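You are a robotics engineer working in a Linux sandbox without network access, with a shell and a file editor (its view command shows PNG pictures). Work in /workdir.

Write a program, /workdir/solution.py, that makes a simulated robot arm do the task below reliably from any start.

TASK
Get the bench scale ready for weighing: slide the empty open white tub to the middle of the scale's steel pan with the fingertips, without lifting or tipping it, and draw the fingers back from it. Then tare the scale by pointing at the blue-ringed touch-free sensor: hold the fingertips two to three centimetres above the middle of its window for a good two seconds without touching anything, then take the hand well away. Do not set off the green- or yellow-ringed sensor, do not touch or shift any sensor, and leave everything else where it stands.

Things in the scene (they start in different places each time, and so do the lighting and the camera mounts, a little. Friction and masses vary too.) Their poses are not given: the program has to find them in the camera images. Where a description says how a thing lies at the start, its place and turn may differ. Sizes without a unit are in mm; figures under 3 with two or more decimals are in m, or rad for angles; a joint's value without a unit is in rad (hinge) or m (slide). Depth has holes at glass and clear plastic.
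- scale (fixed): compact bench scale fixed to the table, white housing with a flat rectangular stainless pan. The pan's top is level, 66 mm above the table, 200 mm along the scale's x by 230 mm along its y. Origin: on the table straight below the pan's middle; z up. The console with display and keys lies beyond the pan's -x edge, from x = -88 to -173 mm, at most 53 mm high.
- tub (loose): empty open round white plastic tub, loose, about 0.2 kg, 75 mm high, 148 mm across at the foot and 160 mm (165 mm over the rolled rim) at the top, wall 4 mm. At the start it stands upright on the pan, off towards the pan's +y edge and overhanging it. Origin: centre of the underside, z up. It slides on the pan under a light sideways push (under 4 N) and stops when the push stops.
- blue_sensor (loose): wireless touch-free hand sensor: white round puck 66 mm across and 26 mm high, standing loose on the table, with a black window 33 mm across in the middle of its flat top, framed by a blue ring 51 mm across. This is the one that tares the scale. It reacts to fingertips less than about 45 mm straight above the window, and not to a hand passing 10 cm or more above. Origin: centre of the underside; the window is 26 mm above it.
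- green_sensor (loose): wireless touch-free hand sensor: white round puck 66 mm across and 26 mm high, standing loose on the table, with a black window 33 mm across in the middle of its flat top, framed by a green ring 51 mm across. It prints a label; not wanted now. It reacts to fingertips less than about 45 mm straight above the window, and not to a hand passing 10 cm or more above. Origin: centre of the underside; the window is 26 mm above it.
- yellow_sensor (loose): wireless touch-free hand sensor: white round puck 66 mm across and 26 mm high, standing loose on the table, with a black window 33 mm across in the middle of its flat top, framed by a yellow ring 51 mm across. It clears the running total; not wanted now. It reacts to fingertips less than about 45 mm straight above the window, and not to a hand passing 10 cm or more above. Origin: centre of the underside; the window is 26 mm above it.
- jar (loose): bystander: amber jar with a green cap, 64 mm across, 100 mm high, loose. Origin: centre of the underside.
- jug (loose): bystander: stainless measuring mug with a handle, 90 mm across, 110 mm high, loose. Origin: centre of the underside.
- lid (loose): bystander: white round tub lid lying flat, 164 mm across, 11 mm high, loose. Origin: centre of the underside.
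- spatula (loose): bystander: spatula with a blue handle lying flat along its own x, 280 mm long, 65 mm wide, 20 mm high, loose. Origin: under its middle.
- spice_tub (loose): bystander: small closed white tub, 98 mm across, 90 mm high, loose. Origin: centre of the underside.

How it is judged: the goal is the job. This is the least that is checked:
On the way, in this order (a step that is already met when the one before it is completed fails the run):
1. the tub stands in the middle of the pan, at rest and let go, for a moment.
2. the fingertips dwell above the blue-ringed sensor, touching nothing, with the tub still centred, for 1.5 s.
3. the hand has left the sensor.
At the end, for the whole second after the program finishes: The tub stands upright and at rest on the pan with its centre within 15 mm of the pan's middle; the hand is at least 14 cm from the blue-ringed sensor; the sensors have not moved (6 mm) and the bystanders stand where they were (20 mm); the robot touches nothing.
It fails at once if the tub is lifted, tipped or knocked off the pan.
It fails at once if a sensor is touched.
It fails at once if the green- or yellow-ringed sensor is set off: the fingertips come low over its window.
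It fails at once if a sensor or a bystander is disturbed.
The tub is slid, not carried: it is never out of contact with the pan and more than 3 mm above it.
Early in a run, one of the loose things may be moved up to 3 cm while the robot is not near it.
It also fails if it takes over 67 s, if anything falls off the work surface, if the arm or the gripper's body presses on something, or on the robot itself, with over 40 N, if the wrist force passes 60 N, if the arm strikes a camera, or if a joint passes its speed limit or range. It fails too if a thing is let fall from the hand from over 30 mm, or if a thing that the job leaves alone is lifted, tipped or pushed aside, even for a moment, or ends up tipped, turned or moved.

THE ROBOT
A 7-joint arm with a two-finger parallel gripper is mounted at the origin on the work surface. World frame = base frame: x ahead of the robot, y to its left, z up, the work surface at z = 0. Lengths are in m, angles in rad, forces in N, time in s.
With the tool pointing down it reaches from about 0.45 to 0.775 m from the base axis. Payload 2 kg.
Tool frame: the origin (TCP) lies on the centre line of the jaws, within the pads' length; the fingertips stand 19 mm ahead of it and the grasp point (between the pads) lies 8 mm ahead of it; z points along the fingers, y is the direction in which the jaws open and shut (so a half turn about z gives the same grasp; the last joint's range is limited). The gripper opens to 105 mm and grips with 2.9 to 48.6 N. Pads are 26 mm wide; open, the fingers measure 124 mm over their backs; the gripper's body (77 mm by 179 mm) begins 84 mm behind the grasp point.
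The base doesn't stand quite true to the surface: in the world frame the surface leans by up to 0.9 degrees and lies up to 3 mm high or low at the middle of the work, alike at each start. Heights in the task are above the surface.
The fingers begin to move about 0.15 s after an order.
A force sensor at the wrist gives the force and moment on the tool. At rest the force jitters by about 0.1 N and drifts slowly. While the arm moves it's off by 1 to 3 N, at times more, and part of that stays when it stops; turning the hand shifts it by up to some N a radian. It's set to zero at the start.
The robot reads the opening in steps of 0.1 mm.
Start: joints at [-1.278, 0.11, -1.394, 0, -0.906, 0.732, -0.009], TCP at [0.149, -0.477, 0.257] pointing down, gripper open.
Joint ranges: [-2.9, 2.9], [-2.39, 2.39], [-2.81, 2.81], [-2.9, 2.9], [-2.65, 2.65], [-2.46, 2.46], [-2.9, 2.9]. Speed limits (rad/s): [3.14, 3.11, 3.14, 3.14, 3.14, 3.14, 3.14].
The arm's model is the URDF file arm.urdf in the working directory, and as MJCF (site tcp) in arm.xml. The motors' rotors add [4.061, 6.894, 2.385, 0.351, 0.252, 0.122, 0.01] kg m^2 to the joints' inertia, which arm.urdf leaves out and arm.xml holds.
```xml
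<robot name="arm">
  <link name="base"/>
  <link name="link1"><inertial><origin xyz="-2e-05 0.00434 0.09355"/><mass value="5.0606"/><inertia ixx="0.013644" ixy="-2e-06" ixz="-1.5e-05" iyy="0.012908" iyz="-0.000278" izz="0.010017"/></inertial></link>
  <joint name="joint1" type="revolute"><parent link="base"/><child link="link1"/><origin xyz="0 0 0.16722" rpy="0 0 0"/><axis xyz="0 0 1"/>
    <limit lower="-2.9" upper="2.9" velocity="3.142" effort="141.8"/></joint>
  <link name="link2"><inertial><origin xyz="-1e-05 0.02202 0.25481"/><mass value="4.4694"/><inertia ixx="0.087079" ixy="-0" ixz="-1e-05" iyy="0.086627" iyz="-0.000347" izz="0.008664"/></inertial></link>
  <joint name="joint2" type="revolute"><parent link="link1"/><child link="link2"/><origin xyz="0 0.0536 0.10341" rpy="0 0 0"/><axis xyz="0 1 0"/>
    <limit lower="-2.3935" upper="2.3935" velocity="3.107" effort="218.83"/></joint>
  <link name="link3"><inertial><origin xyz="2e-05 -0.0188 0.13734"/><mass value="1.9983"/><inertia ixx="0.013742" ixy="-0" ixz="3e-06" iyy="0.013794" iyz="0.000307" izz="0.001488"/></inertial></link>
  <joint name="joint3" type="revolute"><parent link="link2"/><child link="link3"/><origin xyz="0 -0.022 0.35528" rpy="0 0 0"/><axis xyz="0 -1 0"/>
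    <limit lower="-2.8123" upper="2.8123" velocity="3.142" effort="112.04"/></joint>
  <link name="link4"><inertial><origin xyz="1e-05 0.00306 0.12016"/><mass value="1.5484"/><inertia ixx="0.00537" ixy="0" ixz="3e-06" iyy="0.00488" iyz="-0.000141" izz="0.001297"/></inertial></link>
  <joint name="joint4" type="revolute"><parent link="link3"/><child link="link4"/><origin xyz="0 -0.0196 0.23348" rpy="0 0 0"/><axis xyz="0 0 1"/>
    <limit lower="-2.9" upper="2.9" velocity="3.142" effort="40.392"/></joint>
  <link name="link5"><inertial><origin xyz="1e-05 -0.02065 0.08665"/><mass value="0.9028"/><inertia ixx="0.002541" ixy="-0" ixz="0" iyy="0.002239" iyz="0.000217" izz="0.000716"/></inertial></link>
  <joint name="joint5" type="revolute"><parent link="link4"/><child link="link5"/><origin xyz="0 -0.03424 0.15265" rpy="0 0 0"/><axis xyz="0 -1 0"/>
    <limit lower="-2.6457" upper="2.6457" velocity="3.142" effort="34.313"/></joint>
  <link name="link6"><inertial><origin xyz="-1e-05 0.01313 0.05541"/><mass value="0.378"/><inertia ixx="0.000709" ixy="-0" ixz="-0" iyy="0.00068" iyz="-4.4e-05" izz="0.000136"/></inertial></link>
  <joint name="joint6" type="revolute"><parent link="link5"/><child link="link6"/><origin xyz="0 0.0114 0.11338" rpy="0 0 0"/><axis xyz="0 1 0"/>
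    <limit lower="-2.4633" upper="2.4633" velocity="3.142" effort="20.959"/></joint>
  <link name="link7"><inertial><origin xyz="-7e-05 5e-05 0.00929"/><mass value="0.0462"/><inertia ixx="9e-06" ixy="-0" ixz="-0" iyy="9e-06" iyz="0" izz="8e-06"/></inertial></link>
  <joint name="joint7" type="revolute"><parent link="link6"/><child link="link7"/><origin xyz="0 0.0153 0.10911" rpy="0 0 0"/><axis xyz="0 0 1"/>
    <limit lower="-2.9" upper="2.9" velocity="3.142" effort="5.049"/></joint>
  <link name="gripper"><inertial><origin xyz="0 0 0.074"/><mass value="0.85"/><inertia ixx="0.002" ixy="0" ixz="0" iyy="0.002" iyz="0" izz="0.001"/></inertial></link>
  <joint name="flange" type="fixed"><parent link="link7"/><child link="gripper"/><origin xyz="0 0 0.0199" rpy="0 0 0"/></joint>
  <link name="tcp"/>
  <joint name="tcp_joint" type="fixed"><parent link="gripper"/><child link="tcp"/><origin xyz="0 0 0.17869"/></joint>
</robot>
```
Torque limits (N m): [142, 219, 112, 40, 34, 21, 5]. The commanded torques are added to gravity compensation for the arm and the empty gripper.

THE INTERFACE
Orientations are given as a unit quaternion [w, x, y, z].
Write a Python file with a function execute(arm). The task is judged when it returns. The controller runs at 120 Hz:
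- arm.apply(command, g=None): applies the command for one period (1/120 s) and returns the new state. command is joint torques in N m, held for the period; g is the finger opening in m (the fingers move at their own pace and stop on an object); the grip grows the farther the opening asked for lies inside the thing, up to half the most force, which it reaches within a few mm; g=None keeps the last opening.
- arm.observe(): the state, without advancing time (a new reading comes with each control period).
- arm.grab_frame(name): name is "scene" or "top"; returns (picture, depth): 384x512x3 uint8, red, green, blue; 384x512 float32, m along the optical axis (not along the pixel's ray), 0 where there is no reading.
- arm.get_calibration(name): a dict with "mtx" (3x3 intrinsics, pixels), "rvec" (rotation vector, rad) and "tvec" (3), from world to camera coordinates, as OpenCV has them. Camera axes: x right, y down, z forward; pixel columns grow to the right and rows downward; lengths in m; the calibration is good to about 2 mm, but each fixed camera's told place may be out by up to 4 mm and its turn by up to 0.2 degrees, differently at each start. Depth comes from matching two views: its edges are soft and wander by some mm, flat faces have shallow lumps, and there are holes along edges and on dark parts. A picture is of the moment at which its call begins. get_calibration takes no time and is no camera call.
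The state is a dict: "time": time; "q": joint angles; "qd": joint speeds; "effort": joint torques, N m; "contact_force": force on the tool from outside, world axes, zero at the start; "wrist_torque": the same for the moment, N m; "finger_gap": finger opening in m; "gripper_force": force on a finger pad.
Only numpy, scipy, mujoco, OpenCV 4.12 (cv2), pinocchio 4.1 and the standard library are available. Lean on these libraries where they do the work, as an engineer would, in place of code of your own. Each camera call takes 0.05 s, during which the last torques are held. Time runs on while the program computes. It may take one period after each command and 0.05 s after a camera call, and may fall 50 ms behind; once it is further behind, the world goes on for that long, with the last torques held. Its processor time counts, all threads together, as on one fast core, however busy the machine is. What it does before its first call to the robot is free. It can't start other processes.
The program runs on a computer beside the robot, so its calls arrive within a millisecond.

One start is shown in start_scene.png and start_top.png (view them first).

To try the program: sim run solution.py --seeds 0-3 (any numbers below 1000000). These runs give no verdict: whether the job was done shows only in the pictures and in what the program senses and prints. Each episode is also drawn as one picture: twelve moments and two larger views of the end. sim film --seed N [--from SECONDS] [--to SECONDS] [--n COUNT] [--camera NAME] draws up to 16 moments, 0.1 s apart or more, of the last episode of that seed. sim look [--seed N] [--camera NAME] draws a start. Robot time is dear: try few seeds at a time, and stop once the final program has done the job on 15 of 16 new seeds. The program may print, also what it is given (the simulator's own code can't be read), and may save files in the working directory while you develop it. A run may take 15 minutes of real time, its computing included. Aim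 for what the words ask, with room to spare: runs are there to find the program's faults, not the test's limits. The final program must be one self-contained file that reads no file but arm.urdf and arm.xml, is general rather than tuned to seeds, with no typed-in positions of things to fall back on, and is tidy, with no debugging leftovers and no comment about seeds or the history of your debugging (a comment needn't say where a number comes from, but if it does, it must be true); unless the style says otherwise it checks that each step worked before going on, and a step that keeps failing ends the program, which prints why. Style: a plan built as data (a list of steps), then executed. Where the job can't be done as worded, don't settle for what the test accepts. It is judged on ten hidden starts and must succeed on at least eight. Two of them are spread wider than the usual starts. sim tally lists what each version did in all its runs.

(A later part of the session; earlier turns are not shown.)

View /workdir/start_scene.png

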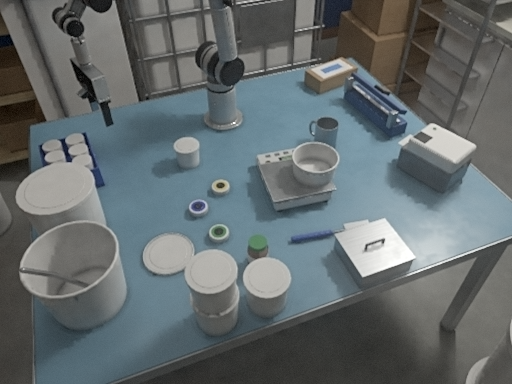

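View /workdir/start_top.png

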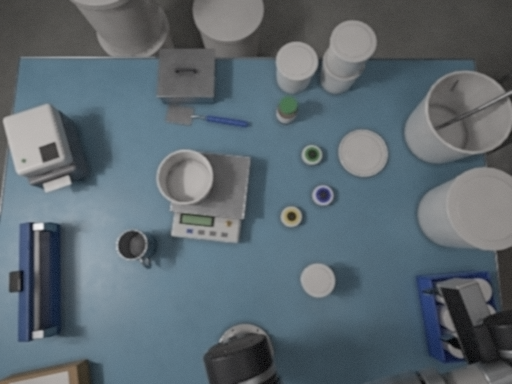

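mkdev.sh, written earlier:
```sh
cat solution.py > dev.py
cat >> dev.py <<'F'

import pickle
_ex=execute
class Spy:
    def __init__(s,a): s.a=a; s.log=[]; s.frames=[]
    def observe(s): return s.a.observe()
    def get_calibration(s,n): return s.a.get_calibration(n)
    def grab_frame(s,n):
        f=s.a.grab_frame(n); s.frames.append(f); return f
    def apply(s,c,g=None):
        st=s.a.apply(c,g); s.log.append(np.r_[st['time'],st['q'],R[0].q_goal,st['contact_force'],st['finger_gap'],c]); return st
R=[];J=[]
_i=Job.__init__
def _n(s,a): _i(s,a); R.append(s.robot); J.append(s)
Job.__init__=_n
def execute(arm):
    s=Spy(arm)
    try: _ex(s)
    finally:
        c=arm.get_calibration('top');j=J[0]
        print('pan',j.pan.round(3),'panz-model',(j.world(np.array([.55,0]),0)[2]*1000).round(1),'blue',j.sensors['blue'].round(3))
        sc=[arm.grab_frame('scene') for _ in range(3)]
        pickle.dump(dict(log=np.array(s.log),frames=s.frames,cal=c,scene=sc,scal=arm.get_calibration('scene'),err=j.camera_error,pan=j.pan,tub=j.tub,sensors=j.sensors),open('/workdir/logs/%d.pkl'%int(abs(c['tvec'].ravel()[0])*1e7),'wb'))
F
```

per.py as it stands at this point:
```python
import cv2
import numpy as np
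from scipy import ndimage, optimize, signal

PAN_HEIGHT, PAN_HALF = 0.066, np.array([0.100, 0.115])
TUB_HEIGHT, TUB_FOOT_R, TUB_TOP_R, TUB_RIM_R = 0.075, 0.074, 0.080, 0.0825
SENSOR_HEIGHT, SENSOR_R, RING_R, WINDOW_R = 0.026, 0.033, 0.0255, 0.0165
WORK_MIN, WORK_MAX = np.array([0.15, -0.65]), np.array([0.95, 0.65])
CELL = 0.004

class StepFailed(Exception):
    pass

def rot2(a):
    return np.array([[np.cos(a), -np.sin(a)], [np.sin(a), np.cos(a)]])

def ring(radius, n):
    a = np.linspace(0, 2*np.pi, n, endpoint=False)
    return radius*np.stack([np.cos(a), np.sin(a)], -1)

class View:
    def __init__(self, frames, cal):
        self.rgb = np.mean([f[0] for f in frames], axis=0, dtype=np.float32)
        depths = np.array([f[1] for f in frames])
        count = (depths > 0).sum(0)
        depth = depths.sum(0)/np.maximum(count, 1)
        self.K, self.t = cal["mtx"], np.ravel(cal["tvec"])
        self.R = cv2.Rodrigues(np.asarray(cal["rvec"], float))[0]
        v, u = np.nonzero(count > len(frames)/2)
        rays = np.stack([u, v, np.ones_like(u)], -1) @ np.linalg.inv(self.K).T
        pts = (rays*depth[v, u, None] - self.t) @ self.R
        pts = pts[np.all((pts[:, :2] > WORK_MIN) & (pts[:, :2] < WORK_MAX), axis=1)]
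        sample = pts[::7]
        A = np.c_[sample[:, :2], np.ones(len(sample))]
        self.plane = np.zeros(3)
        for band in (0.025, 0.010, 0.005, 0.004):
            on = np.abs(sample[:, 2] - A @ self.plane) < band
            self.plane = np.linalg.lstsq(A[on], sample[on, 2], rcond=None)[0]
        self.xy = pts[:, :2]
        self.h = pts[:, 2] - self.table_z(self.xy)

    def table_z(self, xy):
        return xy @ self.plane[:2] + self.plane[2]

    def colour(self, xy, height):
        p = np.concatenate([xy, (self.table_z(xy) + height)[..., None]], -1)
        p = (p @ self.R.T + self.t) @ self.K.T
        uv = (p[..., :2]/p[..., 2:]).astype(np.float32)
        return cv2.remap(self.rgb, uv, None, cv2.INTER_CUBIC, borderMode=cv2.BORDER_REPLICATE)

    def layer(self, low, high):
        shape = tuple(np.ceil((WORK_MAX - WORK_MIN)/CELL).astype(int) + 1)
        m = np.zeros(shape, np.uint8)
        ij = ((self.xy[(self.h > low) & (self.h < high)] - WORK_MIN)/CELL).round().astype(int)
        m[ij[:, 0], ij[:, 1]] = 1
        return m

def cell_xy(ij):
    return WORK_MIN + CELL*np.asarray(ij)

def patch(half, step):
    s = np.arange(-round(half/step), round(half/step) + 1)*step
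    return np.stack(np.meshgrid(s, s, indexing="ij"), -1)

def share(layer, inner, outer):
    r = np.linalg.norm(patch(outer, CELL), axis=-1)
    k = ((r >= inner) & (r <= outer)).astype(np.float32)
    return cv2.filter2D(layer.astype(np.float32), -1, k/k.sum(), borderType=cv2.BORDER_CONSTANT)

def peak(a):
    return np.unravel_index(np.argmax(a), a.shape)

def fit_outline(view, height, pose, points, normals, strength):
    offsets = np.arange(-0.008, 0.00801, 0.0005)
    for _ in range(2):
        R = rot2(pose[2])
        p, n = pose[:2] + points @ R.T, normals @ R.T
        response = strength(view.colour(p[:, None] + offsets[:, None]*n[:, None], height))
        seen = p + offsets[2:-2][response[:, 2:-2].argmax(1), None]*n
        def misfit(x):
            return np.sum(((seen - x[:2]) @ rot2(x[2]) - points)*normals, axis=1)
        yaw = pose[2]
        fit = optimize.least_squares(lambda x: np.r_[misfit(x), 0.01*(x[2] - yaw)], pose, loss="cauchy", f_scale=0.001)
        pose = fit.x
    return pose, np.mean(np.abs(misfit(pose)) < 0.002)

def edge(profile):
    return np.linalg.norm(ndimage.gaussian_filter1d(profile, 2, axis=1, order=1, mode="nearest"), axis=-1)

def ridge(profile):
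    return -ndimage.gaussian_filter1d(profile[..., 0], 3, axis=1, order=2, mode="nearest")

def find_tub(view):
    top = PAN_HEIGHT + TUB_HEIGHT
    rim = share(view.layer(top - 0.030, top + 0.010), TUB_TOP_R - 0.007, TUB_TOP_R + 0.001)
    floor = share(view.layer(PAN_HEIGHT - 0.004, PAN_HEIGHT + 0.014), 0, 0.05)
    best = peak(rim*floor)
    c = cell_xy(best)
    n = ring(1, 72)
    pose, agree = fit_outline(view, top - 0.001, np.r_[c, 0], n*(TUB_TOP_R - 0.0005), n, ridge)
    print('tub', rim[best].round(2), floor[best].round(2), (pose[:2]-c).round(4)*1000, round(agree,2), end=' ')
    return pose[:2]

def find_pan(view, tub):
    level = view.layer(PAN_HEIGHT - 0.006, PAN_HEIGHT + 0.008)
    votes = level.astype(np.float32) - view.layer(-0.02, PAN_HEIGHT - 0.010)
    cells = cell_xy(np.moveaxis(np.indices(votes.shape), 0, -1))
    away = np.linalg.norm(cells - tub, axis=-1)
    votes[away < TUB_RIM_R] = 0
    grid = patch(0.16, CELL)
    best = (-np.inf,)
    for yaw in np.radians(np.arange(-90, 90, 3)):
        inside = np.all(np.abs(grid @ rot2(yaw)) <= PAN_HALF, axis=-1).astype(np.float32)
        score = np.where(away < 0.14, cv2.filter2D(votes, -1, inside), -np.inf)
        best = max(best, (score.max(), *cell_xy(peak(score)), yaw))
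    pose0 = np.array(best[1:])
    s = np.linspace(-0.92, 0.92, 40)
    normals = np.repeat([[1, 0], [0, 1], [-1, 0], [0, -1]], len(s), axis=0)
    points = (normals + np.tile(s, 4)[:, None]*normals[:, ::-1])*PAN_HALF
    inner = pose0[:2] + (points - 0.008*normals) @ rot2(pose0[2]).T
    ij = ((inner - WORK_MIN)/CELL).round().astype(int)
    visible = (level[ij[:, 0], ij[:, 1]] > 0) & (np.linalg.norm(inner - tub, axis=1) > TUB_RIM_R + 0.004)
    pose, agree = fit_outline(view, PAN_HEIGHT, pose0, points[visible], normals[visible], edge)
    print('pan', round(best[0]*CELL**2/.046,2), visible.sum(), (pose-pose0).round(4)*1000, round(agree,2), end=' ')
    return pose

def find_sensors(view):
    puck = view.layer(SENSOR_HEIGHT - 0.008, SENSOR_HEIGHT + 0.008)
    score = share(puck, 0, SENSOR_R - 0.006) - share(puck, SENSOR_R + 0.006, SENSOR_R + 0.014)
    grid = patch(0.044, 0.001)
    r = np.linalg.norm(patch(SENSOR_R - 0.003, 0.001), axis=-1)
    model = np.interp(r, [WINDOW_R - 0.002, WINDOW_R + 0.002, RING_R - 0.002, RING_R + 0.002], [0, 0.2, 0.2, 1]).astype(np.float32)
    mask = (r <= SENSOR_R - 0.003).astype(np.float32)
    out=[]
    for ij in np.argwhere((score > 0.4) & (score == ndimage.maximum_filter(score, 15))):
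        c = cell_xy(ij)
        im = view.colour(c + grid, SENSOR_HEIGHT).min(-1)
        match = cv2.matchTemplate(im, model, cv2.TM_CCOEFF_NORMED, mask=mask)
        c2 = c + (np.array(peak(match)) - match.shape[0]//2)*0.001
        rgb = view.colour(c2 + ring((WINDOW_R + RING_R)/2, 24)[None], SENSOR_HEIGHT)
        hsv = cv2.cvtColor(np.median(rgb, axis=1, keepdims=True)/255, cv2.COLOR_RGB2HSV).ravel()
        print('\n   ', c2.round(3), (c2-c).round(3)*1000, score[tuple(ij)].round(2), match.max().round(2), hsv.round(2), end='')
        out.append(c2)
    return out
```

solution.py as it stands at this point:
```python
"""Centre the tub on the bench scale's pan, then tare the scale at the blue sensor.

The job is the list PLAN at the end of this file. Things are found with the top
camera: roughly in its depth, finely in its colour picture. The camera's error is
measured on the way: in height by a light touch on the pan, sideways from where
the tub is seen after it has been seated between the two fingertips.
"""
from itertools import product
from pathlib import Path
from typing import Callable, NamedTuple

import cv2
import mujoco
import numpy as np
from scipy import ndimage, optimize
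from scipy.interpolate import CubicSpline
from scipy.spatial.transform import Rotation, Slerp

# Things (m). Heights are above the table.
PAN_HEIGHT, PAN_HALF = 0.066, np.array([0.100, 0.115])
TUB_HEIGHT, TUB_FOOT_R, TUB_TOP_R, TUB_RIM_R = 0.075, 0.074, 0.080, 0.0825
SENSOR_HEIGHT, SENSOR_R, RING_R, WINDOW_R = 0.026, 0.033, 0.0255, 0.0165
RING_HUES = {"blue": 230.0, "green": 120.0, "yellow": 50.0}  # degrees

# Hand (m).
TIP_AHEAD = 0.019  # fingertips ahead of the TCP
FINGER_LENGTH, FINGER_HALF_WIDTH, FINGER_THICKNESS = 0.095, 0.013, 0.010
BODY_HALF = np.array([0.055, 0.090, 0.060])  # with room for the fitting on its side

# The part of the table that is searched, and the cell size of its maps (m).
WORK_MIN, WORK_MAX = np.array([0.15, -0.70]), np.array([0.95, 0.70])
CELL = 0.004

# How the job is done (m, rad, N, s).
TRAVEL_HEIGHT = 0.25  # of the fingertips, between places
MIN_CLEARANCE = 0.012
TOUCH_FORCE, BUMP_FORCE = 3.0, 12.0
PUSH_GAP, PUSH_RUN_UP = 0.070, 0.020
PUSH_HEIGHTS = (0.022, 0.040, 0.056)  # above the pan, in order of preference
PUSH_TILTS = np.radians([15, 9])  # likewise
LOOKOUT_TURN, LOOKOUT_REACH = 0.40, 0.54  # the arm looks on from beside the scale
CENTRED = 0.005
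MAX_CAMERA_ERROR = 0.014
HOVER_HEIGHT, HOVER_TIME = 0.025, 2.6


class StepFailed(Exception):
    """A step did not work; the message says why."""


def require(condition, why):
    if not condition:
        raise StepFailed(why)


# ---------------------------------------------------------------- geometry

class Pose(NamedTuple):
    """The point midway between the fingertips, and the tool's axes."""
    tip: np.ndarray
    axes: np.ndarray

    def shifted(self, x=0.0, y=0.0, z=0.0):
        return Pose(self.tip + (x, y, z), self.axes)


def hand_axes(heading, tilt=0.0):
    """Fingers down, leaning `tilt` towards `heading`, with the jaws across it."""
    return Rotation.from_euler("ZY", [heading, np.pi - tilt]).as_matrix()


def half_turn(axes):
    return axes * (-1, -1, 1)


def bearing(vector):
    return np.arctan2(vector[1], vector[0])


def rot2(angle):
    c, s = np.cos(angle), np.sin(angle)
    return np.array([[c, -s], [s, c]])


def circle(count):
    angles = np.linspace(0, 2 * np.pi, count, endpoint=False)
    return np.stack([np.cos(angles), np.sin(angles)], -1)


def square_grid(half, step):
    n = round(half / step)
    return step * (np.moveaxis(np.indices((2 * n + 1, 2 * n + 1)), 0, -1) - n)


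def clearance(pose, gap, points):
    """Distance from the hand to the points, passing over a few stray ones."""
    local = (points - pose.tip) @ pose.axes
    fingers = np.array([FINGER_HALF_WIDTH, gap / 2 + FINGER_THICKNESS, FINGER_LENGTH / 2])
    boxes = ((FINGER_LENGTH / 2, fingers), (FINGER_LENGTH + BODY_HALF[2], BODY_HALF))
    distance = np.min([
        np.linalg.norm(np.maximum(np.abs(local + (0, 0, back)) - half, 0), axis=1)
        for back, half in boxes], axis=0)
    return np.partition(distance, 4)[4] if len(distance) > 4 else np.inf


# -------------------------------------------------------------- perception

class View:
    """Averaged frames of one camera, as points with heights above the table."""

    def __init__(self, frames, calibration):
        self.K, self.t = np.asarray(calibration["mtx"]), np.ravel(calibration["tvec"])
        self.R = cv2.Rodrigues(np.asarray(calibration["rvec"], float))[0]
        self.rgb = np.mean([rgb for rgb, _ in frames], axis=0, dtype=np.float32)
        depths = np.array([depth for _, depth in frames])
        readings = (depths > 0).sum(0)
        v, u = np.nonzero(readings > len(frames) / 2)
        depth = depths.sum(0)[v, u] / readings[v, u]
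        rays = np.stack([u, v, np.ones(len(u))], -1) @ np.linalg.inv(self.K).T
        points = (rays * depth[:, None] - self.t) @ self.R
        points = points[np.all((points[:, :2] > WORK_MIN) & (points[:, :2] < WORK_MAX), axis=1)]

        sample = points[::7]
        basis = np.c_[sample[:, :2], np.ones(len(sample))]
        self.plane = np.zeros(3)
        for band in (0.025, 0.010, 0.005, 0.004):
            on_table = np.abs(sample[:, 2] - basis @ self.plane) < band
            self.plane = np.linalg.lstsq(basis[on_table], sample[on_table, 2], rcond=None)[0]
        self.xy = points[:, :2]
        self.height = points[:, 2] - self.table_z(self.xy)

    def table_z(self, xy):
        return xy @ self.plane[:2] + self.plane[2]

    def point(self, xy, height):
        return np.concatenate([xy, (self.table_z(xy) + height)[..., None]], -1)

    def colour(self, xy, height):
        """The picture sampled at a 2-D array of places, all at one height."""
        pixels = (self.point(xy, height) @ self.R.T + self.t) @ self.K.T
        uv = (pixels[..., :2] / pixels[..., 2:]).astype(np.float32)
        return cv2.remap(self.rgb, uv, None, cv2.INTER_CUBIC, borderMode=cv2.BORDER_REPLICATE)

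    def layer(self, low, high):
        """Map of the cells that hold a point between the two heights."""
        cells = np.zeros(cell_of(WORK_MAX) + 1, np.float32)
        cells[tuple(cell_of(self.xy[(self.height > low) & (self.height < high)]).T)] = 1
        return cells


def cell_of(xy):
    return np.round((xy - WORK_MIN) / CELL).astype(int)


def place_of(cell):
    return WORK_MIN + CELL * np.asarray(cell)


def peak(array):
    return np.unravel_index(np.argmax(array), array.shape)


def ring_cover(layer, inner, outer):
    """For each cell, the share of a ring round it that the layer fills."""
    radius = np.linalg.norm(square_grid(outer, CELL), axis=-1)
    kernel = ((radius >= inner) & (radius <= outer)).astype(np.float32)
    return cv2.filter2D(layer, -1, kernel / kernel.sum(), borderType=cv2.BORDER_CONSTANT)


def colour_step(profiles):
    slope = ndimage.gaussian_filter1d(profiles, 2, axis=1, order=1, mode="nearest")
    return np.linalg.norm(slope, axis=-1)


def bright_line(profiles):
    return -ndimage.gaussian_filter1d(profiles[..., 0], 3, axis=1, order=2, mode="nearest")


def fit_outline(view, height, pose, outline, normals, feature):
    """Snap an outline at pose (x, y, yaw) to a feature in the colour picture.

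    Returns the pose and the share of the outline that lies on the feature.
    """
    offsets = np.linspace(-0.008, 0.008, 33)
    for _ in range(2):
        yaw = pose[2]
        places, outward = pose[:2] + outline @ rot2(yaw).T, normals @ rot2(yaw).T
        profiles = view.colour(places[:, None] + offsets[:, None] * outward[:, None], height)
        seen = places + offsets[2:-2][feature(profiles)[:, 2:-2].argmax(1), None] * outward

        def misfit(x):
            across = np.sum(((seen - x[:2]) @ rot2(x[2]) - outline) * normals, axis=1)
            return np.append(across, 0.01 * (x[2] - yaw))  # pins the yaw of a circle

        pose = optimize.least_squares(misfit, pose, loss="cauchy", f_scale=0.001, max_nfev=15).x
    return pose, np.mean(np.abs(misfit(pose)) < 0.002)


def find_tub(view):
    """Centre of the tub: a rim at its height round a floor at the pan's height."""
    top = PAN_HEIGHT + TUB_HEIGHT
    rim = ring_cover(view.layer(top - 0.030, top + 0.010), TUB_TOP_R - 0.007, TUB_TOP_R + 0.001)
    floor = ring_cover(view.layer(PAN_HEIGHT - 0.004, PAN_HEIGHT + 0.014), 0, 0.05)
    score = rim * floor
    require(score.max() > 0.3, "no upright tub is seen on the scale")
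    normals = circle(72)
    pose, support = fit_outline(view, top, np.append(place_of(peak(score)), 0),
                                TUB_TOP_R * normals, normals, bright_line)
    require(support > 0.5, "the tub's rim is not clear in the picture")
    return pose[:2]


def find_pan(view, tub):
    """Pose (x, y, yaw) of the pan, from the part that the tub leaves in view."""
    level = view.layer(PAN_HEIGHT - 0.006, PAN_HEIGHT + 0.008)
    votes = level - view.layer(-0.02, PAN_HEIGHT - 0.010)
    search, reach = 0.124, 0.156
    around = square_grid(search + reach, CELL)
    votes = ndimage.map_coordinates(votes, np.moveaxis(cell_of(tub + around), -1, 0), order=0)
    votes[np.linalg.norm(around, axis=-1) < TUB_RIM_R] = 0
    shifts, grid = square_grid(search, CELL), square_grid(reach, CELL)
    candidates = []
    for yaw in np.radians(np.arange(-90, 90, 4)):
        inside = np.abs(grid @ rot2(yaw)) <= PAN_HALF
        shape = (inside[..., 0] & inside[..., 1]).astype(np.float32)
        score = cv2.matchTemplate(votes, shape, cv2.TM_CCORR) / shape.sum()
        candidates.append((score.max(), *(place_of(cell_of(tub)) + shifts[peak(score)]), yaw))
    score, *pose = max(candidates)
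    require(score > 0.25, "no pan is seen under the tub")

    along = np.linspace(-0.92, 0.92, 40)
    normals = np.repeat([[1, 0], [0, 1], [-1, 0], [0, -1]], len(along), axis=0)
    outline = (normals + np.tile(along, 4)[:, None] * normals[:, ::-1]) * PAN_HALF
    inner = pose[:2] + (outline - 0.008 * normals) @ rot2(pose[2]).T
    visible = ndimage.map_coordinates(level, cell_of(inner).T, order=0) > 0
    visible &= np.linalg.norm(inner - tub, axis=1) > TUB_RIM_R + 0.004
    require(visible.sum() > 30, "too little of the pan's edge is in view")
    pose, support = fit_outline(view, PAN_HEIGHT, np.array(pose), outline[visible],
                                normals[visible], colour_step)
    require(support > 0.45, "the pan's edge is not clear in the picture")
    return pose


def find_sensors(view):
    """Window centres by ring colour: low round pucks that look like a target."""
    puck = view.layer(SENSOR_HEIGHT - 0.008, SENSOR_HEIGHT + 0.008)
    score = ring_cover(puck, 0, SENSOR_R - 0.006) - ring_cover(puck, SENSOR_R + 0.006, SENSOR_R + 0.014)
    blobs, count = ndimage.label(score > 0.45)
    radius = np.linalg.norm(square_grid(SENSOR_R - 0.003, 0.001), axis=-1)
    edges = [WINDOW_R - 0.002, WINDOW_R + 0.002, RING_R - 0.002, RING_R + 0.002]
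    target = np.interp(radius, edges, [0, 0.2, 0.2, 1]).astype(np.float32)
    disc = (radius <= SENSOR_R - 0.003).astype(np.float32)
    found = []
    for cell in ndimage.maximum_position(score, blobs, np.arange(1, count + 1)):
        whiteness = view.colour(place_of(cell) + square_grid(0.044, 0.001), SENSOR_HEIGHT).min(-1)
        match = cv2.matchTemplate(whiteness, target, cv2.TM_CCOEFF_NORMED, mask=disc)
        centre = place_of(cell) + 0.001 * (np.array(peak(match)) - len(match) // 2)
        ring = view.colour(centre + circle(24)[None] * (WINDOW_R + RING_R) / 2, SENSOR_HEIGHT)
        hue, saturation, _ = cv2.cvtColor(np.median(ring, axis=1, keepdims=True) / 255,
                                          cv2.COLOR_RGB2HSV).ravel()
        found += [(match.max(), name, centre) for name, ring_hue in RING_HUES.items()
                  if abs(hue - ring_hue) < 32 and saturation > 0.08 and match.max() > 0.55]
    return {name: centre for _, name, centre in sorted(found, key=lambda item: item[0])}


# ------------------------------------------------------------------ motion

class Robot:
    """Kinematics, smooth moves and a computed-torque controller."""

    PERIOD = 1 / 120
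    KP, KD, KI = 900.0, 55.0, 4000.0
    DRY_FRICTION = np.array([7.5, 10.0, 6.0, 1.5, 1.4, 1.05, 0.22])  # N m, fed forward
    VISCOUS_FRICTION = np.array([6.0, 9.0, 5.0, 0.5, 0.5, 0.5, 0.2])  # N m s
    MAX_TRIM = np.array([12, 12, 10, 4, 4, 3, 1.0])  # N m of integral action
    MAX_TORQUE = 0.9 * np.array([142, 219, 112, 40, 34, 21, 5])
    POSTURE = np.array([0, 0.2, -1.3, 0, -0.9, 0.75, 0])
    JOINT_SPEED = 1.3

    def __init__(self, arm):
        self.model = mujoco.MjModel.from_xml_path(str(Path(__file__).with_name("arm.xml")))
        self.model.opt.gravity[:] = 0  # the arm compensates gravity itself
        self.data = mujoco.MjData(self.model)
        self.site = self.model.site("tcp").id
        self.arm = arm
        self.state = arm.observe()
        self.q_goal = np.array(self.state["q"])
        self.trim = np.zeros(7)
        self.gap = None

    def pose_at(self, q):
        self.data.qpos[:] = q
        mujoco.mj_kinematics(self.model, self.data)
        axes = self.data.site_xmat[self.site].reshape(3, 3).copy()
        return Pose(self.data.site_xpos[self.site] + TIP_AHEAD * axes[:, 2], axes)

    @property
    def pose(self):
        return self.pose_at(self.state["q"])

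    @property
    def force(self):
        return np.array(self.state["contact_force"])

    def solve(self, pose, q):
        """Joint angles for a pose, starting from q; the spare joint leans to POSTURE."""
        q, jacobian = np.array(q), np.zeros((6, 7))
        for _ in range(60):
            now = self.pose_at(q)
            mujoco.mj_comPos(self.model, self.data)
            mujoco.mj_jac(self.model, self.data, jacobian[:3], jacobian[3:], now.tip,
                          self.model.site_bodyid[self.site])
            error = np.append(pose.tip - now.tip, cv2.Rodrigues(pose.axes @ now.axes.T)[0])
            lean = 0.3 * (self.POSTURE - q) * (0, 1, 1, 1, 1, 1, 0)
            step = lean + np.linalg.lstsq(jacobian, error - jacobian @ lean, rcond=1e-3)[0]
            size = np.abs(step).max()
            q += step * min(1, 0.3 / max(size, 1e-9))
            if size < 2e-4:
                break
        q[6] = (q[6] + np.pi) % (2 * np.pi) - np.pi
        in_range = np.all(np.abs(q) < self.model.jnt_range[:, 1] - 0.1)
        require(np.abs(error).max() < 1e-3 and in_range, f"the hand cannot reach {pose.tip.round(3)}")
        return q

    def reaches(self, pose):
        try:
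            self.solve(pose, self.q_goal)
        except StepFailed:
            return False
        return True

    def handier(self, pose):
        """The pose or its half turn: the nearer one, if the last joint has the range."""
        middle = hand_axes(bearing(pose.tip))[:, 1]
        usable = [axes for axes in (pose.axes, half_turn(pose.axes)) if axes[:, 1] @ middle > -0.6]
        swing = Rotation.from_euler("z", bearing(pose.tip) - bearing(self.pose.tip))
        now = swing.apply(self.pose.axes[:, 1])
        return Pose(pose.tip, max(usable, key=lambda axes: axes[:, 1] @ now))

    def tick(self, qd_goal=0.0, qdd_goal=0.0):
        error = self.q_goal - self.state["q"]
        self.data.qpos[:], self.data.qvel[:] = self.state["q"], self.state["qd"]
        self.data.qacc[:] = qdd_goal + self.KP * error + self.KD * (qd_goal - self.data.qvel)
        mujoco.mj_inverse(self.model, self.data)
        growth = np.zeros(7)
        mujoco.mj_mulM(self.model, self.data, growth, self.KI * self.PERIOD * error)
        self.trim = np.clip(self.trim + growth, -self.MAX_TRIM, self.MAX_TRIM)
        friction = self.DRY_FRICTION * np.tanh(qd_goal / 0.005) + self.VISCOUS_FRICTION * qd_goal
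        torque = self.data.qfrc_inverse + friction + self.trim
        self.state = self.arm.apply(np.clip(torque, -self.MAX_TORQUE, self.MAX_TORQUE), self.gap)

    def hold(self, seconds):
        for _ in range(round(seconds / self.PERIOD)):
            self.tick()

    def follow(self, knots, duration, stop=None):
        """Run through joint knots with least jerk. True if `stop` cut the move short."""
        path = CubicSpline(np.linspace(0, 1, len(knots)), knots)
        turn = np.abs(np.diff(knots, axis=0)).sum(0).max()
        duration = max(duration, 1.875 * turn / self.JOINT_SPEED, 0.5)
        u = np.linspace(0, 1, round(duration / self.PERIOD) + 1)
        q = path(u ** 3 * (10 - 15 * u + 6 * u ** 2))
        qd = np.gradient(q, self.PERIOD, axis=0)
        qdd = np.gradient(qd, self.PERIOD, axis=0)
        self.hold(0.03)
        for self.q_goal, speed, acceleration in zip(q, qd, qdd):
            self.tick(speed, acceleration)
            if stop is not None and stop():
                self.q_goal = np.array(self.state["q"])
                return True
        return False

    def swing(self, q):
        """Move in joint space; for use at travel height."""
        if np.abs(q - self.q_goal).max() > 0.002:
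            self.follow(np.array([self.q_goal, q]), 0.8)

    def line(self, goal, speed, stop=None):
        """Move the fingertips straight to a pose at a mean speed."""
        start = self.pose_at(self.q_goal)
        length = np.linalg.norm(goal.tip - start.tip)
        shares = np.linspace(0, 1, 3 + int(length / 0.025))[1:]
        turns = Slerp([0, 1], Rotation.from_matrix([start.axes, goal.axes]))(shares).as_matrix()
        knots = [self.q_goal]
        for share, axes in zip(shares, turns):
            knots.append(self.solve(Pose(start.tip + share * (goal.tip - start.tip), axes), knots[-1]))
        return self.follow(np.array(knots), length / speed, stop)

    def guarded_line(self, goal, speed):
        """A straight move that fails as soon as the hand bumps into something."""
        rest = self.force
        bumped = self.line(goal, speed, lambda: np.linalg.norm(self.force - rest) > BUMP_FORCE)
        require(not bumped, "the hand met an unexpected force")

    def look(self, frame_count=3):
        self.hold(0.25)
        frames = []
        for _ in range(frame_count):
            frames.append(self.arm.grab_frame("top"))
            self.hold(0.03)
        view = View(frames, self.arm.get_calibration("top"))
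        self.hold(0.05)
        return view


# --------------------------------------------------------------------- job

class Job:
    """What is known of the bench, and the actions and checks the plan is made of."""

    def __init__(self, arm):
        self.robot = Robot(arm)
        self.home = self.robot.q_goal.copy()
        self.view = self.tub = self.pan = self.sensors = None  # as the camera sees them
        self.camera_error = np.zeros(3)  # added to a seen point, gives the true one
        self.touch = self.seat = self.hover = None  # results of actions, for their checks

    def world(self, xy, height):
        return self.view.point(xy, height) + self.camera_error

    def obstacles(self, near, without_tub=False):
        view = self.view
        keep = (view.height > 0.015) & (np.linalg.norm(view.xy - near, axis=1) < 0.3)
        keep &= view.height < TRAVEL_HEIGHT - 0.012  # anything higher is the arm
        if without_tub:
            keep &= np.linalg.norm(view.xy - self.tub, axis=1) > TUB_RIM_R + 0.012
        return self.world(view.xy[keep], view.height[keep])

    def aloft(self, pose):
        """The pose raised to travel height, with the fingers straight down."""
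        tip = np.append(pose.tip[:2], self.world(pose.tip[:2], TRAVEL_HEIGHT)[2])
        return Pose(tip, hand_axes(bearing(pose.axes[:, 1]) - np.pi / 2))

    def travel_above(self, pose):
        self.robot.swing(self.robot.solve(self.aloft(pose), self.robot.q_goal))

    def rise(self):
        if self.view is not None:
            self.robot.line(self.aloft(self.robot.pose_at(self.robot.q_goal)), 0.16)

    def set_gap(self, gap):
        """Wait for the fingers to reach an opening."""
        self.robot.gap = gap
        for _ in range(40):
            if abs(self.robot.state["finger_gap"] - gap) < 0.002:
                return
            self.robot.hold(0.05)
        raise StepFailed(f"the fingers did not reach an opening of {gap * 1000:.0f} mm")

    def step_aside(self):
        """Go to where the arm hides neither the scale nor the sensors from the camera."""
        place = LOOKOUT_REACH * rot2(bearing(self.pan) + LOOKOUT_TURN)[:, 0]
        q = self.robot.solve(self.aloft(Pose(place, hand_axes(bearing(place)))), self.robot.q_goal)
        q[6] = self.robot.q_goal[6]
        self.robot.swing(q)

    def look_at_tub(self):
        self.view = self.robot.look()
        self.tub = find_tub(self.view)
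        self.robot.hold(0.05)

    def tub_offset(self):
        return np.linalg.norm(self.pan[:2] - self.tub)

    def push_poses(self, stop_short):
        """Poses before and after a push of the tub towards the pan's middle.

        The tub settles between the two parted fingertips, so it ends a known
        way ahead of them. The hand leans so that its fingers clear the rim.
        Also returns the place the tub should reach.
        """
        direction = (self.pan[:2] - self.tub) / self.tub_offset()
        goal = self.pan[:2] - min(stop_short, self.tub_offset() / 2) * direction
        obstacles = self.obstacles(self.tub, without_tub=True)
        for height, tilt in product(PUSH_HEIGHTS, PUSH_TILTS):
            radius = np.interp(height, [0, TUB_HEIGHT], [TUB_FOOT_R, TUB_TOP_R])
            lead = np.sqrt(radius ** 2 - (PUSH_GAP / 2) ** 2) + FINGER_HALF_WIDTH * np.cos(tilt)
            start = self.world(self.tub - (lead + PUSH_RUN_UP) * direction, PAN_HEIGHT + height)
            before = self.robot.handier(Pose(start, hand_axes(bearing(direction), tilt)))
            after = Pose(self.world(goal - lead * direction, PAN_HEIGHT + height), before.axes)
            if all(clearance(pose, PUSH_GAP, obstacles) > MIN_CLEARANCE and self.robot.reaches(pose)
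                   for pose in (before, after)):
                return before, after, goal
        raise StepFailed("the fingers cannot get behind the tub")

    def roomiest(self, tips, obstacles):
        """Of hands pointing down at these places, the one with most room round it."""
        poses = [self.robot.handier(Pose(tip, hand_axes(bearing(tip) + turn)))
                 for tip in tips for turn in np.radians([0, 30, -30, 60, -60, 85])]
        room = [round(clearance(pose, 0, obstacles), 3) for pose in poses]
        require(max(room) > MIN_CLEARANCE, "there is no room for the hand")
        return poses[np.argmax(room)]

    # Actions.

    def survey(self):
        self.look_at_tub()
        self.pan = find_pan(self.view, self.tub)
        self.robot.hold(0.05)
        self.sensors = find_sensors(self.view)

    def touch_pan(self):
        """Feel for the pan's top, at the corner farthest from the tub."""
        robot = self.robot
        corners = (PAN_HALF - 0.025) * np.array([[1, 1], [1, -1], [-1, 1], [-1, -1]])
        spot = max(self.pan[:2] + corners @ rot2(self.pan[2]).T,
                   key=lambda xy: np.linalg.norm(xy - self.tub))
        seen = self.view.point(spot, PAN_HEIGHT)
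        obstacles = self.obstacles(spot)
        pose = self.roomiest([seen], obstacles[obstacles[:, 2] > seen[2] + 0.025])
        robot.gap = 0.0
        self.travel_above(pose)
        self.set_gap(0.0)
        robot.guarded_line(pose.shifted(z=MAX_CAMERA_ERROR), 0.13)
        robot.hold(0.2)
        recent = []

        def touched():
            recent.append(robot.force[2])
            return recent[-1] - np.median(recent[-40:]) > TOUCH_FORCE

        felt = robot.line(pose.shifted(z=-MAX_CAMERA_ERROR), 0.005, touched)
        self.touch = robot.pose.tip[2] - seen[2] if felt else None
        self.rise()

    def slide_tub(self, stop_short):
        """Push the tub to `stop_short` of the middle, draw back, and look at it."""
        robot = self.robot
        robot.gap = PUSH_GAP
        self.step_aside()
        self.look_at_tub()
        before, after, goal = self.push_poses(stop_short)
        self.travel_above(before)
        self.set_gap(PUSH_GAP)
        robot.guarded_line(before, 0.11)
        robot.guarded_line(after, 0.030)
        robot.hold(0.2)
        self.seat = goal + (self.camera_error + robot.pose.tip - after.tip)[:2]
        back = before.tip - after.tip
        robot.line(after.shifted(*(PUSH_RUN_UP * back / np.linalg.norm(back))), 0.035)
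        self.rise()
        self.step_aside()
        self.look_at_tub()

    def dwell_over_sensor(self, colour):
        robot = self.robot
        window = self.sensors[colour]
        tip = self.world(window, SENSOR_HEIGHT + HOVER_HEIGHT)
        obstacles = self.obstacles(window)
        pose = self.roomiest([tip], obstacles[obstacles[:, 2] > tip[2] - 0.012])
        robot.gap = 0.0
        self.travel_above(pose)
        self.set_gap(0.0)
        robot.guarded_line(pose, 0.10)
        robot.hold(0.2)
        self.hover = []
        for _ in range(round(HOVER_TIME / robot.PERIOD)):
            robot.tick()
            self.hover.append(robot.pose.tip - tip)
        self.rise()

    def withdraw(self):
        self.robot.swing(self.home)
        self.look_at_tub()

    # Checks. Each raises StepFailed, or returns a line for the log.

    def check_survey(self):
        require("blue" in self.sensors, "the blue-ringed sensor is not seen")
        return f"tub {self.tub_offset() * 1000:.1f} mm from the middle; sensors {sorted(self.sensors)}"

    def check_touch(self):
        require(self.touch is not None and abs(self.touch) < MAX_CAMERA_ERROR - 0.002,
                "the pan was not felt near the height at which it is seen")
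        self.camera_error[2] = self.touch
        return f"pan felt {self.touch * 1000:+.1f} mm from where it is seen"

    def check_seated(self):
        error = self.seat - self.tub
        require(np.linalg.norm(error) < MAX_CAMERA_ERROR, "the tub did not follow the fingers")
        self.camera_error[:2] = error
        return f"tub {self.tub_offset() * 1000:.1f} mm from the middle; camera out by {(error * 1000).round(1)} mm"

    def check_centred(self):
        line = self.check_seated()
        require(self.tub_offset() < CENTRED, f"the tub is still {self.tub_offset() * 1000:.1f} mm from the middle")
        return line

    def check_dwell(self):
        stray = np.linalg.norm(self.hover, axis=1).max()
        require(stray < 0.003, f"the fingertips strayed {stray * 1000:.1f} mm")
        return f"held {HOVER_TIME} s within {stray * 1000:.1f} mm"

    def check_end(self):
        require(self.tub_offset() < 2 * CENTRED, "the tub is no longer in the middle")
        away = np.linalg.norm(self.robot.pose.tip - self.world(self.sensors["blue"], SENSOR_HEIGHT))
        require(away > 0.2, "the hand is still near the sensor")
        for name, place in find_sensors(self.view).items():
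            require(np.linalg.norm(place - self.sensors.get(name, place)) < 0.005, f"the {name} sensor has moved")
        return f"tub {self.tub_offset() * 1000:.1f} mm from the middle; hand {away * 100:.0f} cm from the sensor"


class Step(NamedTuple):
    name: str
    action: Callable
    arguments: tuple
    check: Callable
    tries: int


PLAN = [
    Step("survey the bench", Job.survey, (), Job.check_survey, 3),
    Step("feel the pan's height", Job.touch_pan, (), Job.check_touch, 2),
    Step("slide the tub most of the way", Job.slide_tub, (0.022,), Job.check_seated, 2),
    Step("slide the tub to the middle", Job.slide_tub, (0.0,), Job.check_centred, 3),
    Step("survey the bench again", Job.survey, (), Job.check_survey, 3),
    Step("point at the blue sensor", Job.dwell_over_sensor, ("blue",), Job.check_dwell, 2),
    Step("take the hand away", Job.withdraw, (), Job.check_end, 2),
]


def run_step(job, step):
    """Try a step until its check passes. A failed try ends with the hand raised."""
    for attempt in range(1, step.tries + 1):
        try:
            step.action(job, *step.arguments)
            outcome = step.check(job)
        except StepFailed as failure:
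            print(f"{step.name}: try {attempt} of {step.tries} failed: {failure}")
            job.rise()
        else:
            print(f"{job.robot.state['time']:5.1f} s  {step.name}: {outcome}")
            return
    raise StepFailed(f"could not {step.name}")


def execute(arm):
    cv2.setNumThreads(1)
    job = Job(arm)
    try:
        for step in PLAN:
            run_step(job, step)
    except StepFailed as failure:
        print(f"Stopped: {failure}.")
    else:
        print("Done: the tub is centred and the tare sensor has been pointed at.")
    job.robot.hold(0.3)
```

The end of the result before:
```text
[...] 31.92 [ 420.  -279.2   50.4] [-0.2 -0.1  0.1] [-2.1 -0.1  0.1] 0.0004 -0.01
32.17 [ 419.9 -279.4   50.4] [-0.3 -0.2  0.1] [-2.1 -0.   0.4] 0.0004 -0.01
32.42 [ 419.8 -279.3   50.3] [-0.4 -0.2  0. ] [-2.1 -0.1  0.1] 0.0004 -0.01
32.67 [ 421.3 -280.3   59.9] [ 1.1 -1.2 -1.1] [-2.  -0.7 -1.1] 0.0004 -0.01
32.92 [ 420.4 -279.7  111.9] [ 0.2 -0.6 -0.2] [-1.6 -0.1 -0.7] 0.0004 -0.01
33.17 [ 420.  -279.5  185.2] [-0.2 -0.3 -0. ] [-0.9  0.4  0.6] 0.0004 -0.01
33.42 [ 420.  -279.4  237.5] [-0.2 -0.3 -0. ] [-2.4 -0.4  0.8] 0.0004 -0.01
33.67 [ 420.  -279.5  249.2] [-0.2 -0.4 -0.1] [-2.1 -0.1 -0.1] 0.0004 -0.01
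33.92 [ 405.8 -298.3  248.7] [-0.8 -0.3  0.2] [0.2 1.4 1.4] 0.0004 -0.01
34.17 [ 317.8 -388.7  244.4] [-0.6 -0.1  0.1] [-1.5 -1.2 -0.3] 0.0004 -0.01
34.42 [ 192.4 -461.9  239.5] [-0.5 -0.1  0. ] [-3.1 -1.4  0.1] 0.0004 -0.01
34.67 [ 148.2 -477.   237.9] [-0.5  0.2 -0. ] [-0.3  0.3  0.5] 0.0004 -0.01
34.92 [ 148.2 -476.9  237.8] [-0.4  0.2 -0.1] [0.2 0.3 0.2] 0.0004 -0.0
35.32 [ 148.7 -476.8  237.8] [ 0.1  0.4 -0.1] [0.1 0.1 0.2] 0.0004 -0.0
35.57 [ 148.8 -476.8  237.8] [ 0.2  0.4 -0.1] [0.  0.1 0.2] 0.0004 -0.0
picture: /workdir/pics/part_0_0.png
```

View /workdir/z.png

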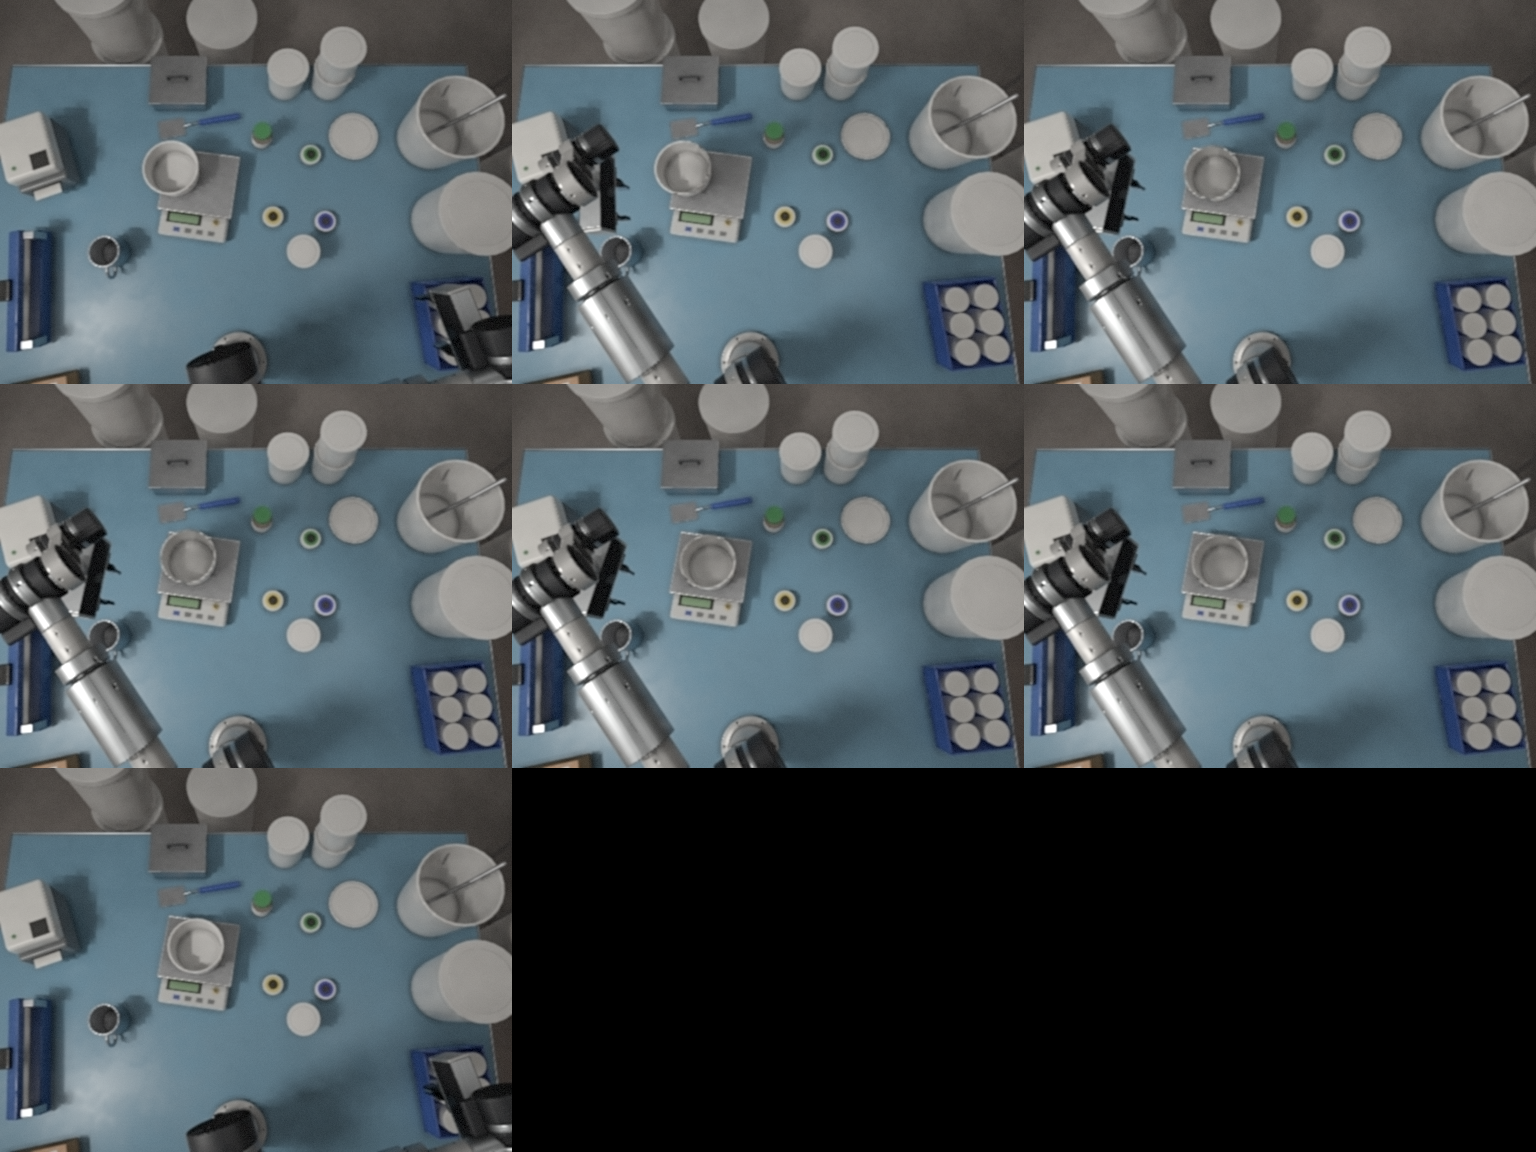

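```bash
cd /workdir; python3 - <<'E'
s=open('solution.py').read()
def rep(a,b,n=1):
    global s
    assert s.count(a)==n,a
    s=s.replace(a,b)
rep("LOOKOUT_TURN, LOOKOUT_REACH = 0.40, 0.54  # the arm looks on from beside the scale",
"""# While the camera looks, the hand waits this far round from the scale, at this reach.
# From the left the arm leaves the sensors in view; from the right, what is behind the tub.
LEFT, RIGHT, WAIT_REACH = 0.42, -0.70, 0.52""")
rep('''    def step_aside(self):
        """Go to where the arm hides neither the scale nor the sensors from the camera."""
        place = LOOKOUT_REACH * rot2(bearing(self.pan) + LOOKOUT_TURN)[:, 0]''','''    def step_aside(self, side):
        """Take the arm out of the camera's view of the scale."""
        place = WAIT_REACH * rot2(bearing(self.pan) + side)[:, 0]''')
rep("def slide_tub(self, stop_short):","def slide_tub(self, stop_short, look_from):")
rep("PUSH_GAP\n        self.step_aside()","PUSH_GAP\n        self.step_aside(look_from)")
rep("self.step_aside()","self.step_aside(LEFT)")
rep("(0.022,)","(0.022, RIGHT)");rep("(0.0,), Job","(0.0, LEFT), Job")
a=s.index("    def obstacles(");b=s.index("    def aloft")
s=s[:a]+'''    def obstacles(self, near, above, without_tub=False):
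        """Seen points round a place that stand higher than `above`."""
        view = self.view
        keep = (view.height > above) & (np.linalg.norm(view.xy - near, axis=1) < 0.3)
        keep &= view.height < TRAVEL_HEIGHT - 0.012  # anything higher is the arm
        if without_tub:
            keep &= np.linalg.norm(view.xy - self.tub, axis=1) > TUB_RIM_R + 0.012
        return self.world(view.xy[keep], view.height[keep])

'''+s[b:]
rep("self.obstacles(self.tub, without_tub=True)","self.obstacles(self.tub, PAN_HEIGHT + 0.010, without_tub=True)")
rep("""        obstacles = self.obstacles(spot)
        pose = self.roomiest([seen], obstacles[obstacles[:, 2] > seen[2] + 0.025])
""","""        pose = self.pointing_down(seen, self.obstacles(spot, PAN_HEIGHT + 0.025))
""")
rep("""        obstacles = self.obstacles(window)
        pose = self.roomiest([tip], obstacles[obstacles[:, 2] > tip[2] - 0.012])
""","""        pose = self.pointing_down(tip, self.obstacles(window, SENSOR_HEIGHT + 0.013))
""")
rep('''    def roomiest(self, tips, obstacles):
        """Of hands pointing down at these places, the one with most room round it."""''','''    def pointing_down(self, tip, obstacles):
        """The shut hand pointing down at a place, turned to have the most room."""''')
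rep("for tip in tips for turn","for turn")
open('solution.py','w').write(s)
E
sed -i "s|        print('pan',|        print('tub track',np.round(T,4)[[0,1]].tolist(),'room',RM,'maxerr')\n        print('pan',|; s|^R=\[\];J=\[\]|R=[];J=[];T=[];RM=[]\n_ft=find_tub\ndef find_tub(v):\n    t=_ft(v);T.append(t);return t\n_pd=Job.pointing_down\ndef pd(s,t,o):\n    p=_pd(s,t,o);RM.append(round(float(clearance(p,0,o)),3));return p\nJob.pointing_down=pd\n_pp=Job.push_poses\ndef pp(s,x):\n    r=_pp(s,x);RM.append((round(float(r[0].tip[2]),3),round(float(r[0].axes[2,2]),2),round(float(clearance(r[0],PUSH_GAP,s.obstacles(s.tub,.076,True))),3)));return r\nJob.push_poses=pp|" mkdev.sh; sh mkdev.sh; sim run dev.py --seeds 1-5
```

```text
seed 1: ran (40.2 s)
  peaks (forces smoothed over 0.04 s; joint_speed as a share of its limit): {'wrist_N': 2.8, 'joint_speed': 0.42}
  printed:
      0.7 s  survey the bench: tub 63.6 mm from the middle; sensors ['blue', 'green', 'yellow']
      8.4 s  feel the pan's height: pan felt -0.2 mm from where it is seen
     18.3 s  slide the tub most of the way: tub 30.0 mm from the middle; camera out by [ 5.  -5.8] mm
     26.3 s  slide the tub to the middle: tub 0.7 mm from the middle; camera out by [ 3.6 -6.5] mm
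     26.9 s  survey the bench again: tub 1.3 mm from the middle; sensors ['blue', 'green', 'yellow']
     34.8 s  point at the blue sensor: held 2.6 s within 0.4 mm
     38.5 s  take the hand away: tub 0.7 mm from the middle; hand 50 cm from the sensor
    Done: the tub is centred and the tare sensor has been pointed at.
    tub track [[0.4903, 0.235], [0.4904, 0.2353]] room [0.052, (0.086, -0.97, 0.027), (0.086, -0.97, 0.042), 0.086] maxerr
    pan [0.526 0.182 0.412] panz-model -1.0 blue [ 0.539 -0.245]
seed 2: ran (38.63 s)
  peaks (forces smoothed over 0.04 s; joint_speed as a share of its limit): {'wrist_N': 5.74, 'joint_speed': 0.42}
  printed:
      0.7 s  survey the bench: tub 73.1 mm from the middle; sensors ['blue', 'green', 'yellow']
      8.6 s  feel the pan's height: pan felt -3.1 mm from where it is seen
     18.4 s  slide the tub most of the way: tub 26.9 mm from the middle; camera out by [-4.2 -3.3] mm
     26.3 s  slide the tub to the middle: tub 1.0 mm from the middle; camera out by [-5.1 -2.5] mm
     26.9 s  survey the bench again: tub 1.3 mm from the middle; sensors ['blue', 'green', 'yellow']
     34.7 s  point at the blue sensor: held 2.6 s within 0.3 mm
     36.9 s  take the hand away: tub 2.8 mm from the middle; hand 49 cm from the sensor
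    Done: the tub is centred and the tare sensor has been pointed at.
    tub track [[0.533, 0.196], [0.5327, 0.196]] room [0.059, (0.104, -0.97, 0.023), (0.086, -0.99, 0.012), 0.08] maxerr
    pan [ 0.521  0.125 -0.101] panz-model -0.4 blue [ 0.552 -0.281]
seed 3: ran (40.3 s)
  peaks (forces smoothed over 0.04 s; joint_speed as a share of its limit): {'wrist_N': 3.11, 'joint_speed': 0.42}
  printed:
      0.7 s  survey the bench: tub 78.3 mm from the middle; sensors ['blue', 'green', 'yellow']
      8.6 s  feel the pan's height: pan felt -3.2 mm from where it is seen
     19.0 s  slide the tub most of the way: tub 21.9 mm from the middle; camera out by [-0.7 -0.4] mm
     26.8 s  slide the tub to the middle: tub 1.6 mm from the middle; camera out by [ 0.2 -0.5] mm
     27.4 s  survey the bench again: tub 2.5 mm from the middle; sensors ['blue', 'green', 'yellow']
     35.5 s  point at the blue sensor: held 2.6 s within 0.4 mm
     38.5 s  take the hand away: tub 2.1 mm from the middle; hand 43 cm from the sensor
    Done: the tub is centred and the tare sensor has been pointed at.
    tub track [[0.5001, 0.1937], [0.4999, 0.1936]] room [0.064, (0.085, -0.97, 0.075), (0.085, -0.97, 0.021), 0.073] maxerr
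    pan [0.549 0.132 0.381] panz-model -0.5 blue [ 0.517 -0.419]
seed 4: ran (37.63 s)
  peaks (forces smoothed over 0.04 s; joint_speed as a share of its limit): {'wrist_N': 4.82, 'joint_speed': 0.42}
  printed:
      0.7 s  survey the bench: tub 60.8 mm from the middle; sensors ['blue', 'green', 'yellow']
      7.9 s  feel the pan's height: pan felt +3.3 mm from where it is seen
     17.6 s  slide the tub most of the way: tub 22.5 mm from the middle; camera out by [ 1.7 -0.1] mm
     25.3 s  slide the tub to the middle: tub 1.4 mm from the middle; camera out by [ 1.8 -1. ] mm
     26.0 s  survey the bench again: tub 1.1 mm from the middle; sensors ['blue', 'green', 'yellow']
     33.6 s  point at the blue sensor: held 2.6 s within 0.5 mm
     35.9 s  take the hand away: tub 0.8 mm from the middle; hand 64 cm from the sensor
    Done: the tub is centred and the tare sensor has been pointed at.
    tub track [[0.5661, 0.1997], [0.5663, 0.1998]] room [0.049, (0.086, -0.97, 0.166), (0.086, -0.97, 0.035), 0.061] maxerr
    pan [ 0.554  0.141 -0.101] panz-model -0.8 blue [ 0.622 -0.101]
seed 5: ran (39.77 s)
  peaks (forces smoothed over 0.04 s; joint_speed as a share of its limit): {'wrist_N': 3.38, 'joint_speed': 0.42}
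  printed:
      0.7 s  survey the bench: tub 66.9 mm from the middle; sensors ['blue', 'green', 'yellow']
      8.6 s  feel the pan's height: pan felt -2.5 mm from where it is seen
     18.5 s  slide the tub most of the way: tub 24.7 mm from the middle; camera out by [ 3.9 -0.3] mm
     26.3 s  slide the tub to the middle: tub 1.3 mm from the middle; camera out by [ 1.8 -0.2] mm
     27.0 s  survey the bench again: tub 1.0 mm from the middle; sensors ['blue', 'green', 'yellow']
     36.0 s  point at the blue sensor: held 2.6 s within 0.5 mm
     38.0 s  take the hand away: tub 2.1 mm from the middle; hand 54 cm from the sensor
    Done: the tub is centred and the tare sensor has been pointed at.
    tub track [[0.5189, 0.2255], [0.5178, 0.2251]] room [0.06, (0.085, -0.97, 0.077), (0.086, -0.97, 0.076), 0.105] maxerr
    pan [0.546 0.164 0.013] panz-model -0.6 blue [ 0.524 -0.156]
seed 1 drawn, picture: /workdir/pics/film_15_1.png
seed 2 drawn, picture: /workdir/pics/film_15_2.png
seed 3 drawn, picture: /workdir/pics/film_15_3.png
seed 4 drawn, picture: /workdir/pics/film_15_4.png
seed 5 drawn, picture: /workdir/pics/film_15_5.png
5 run
```

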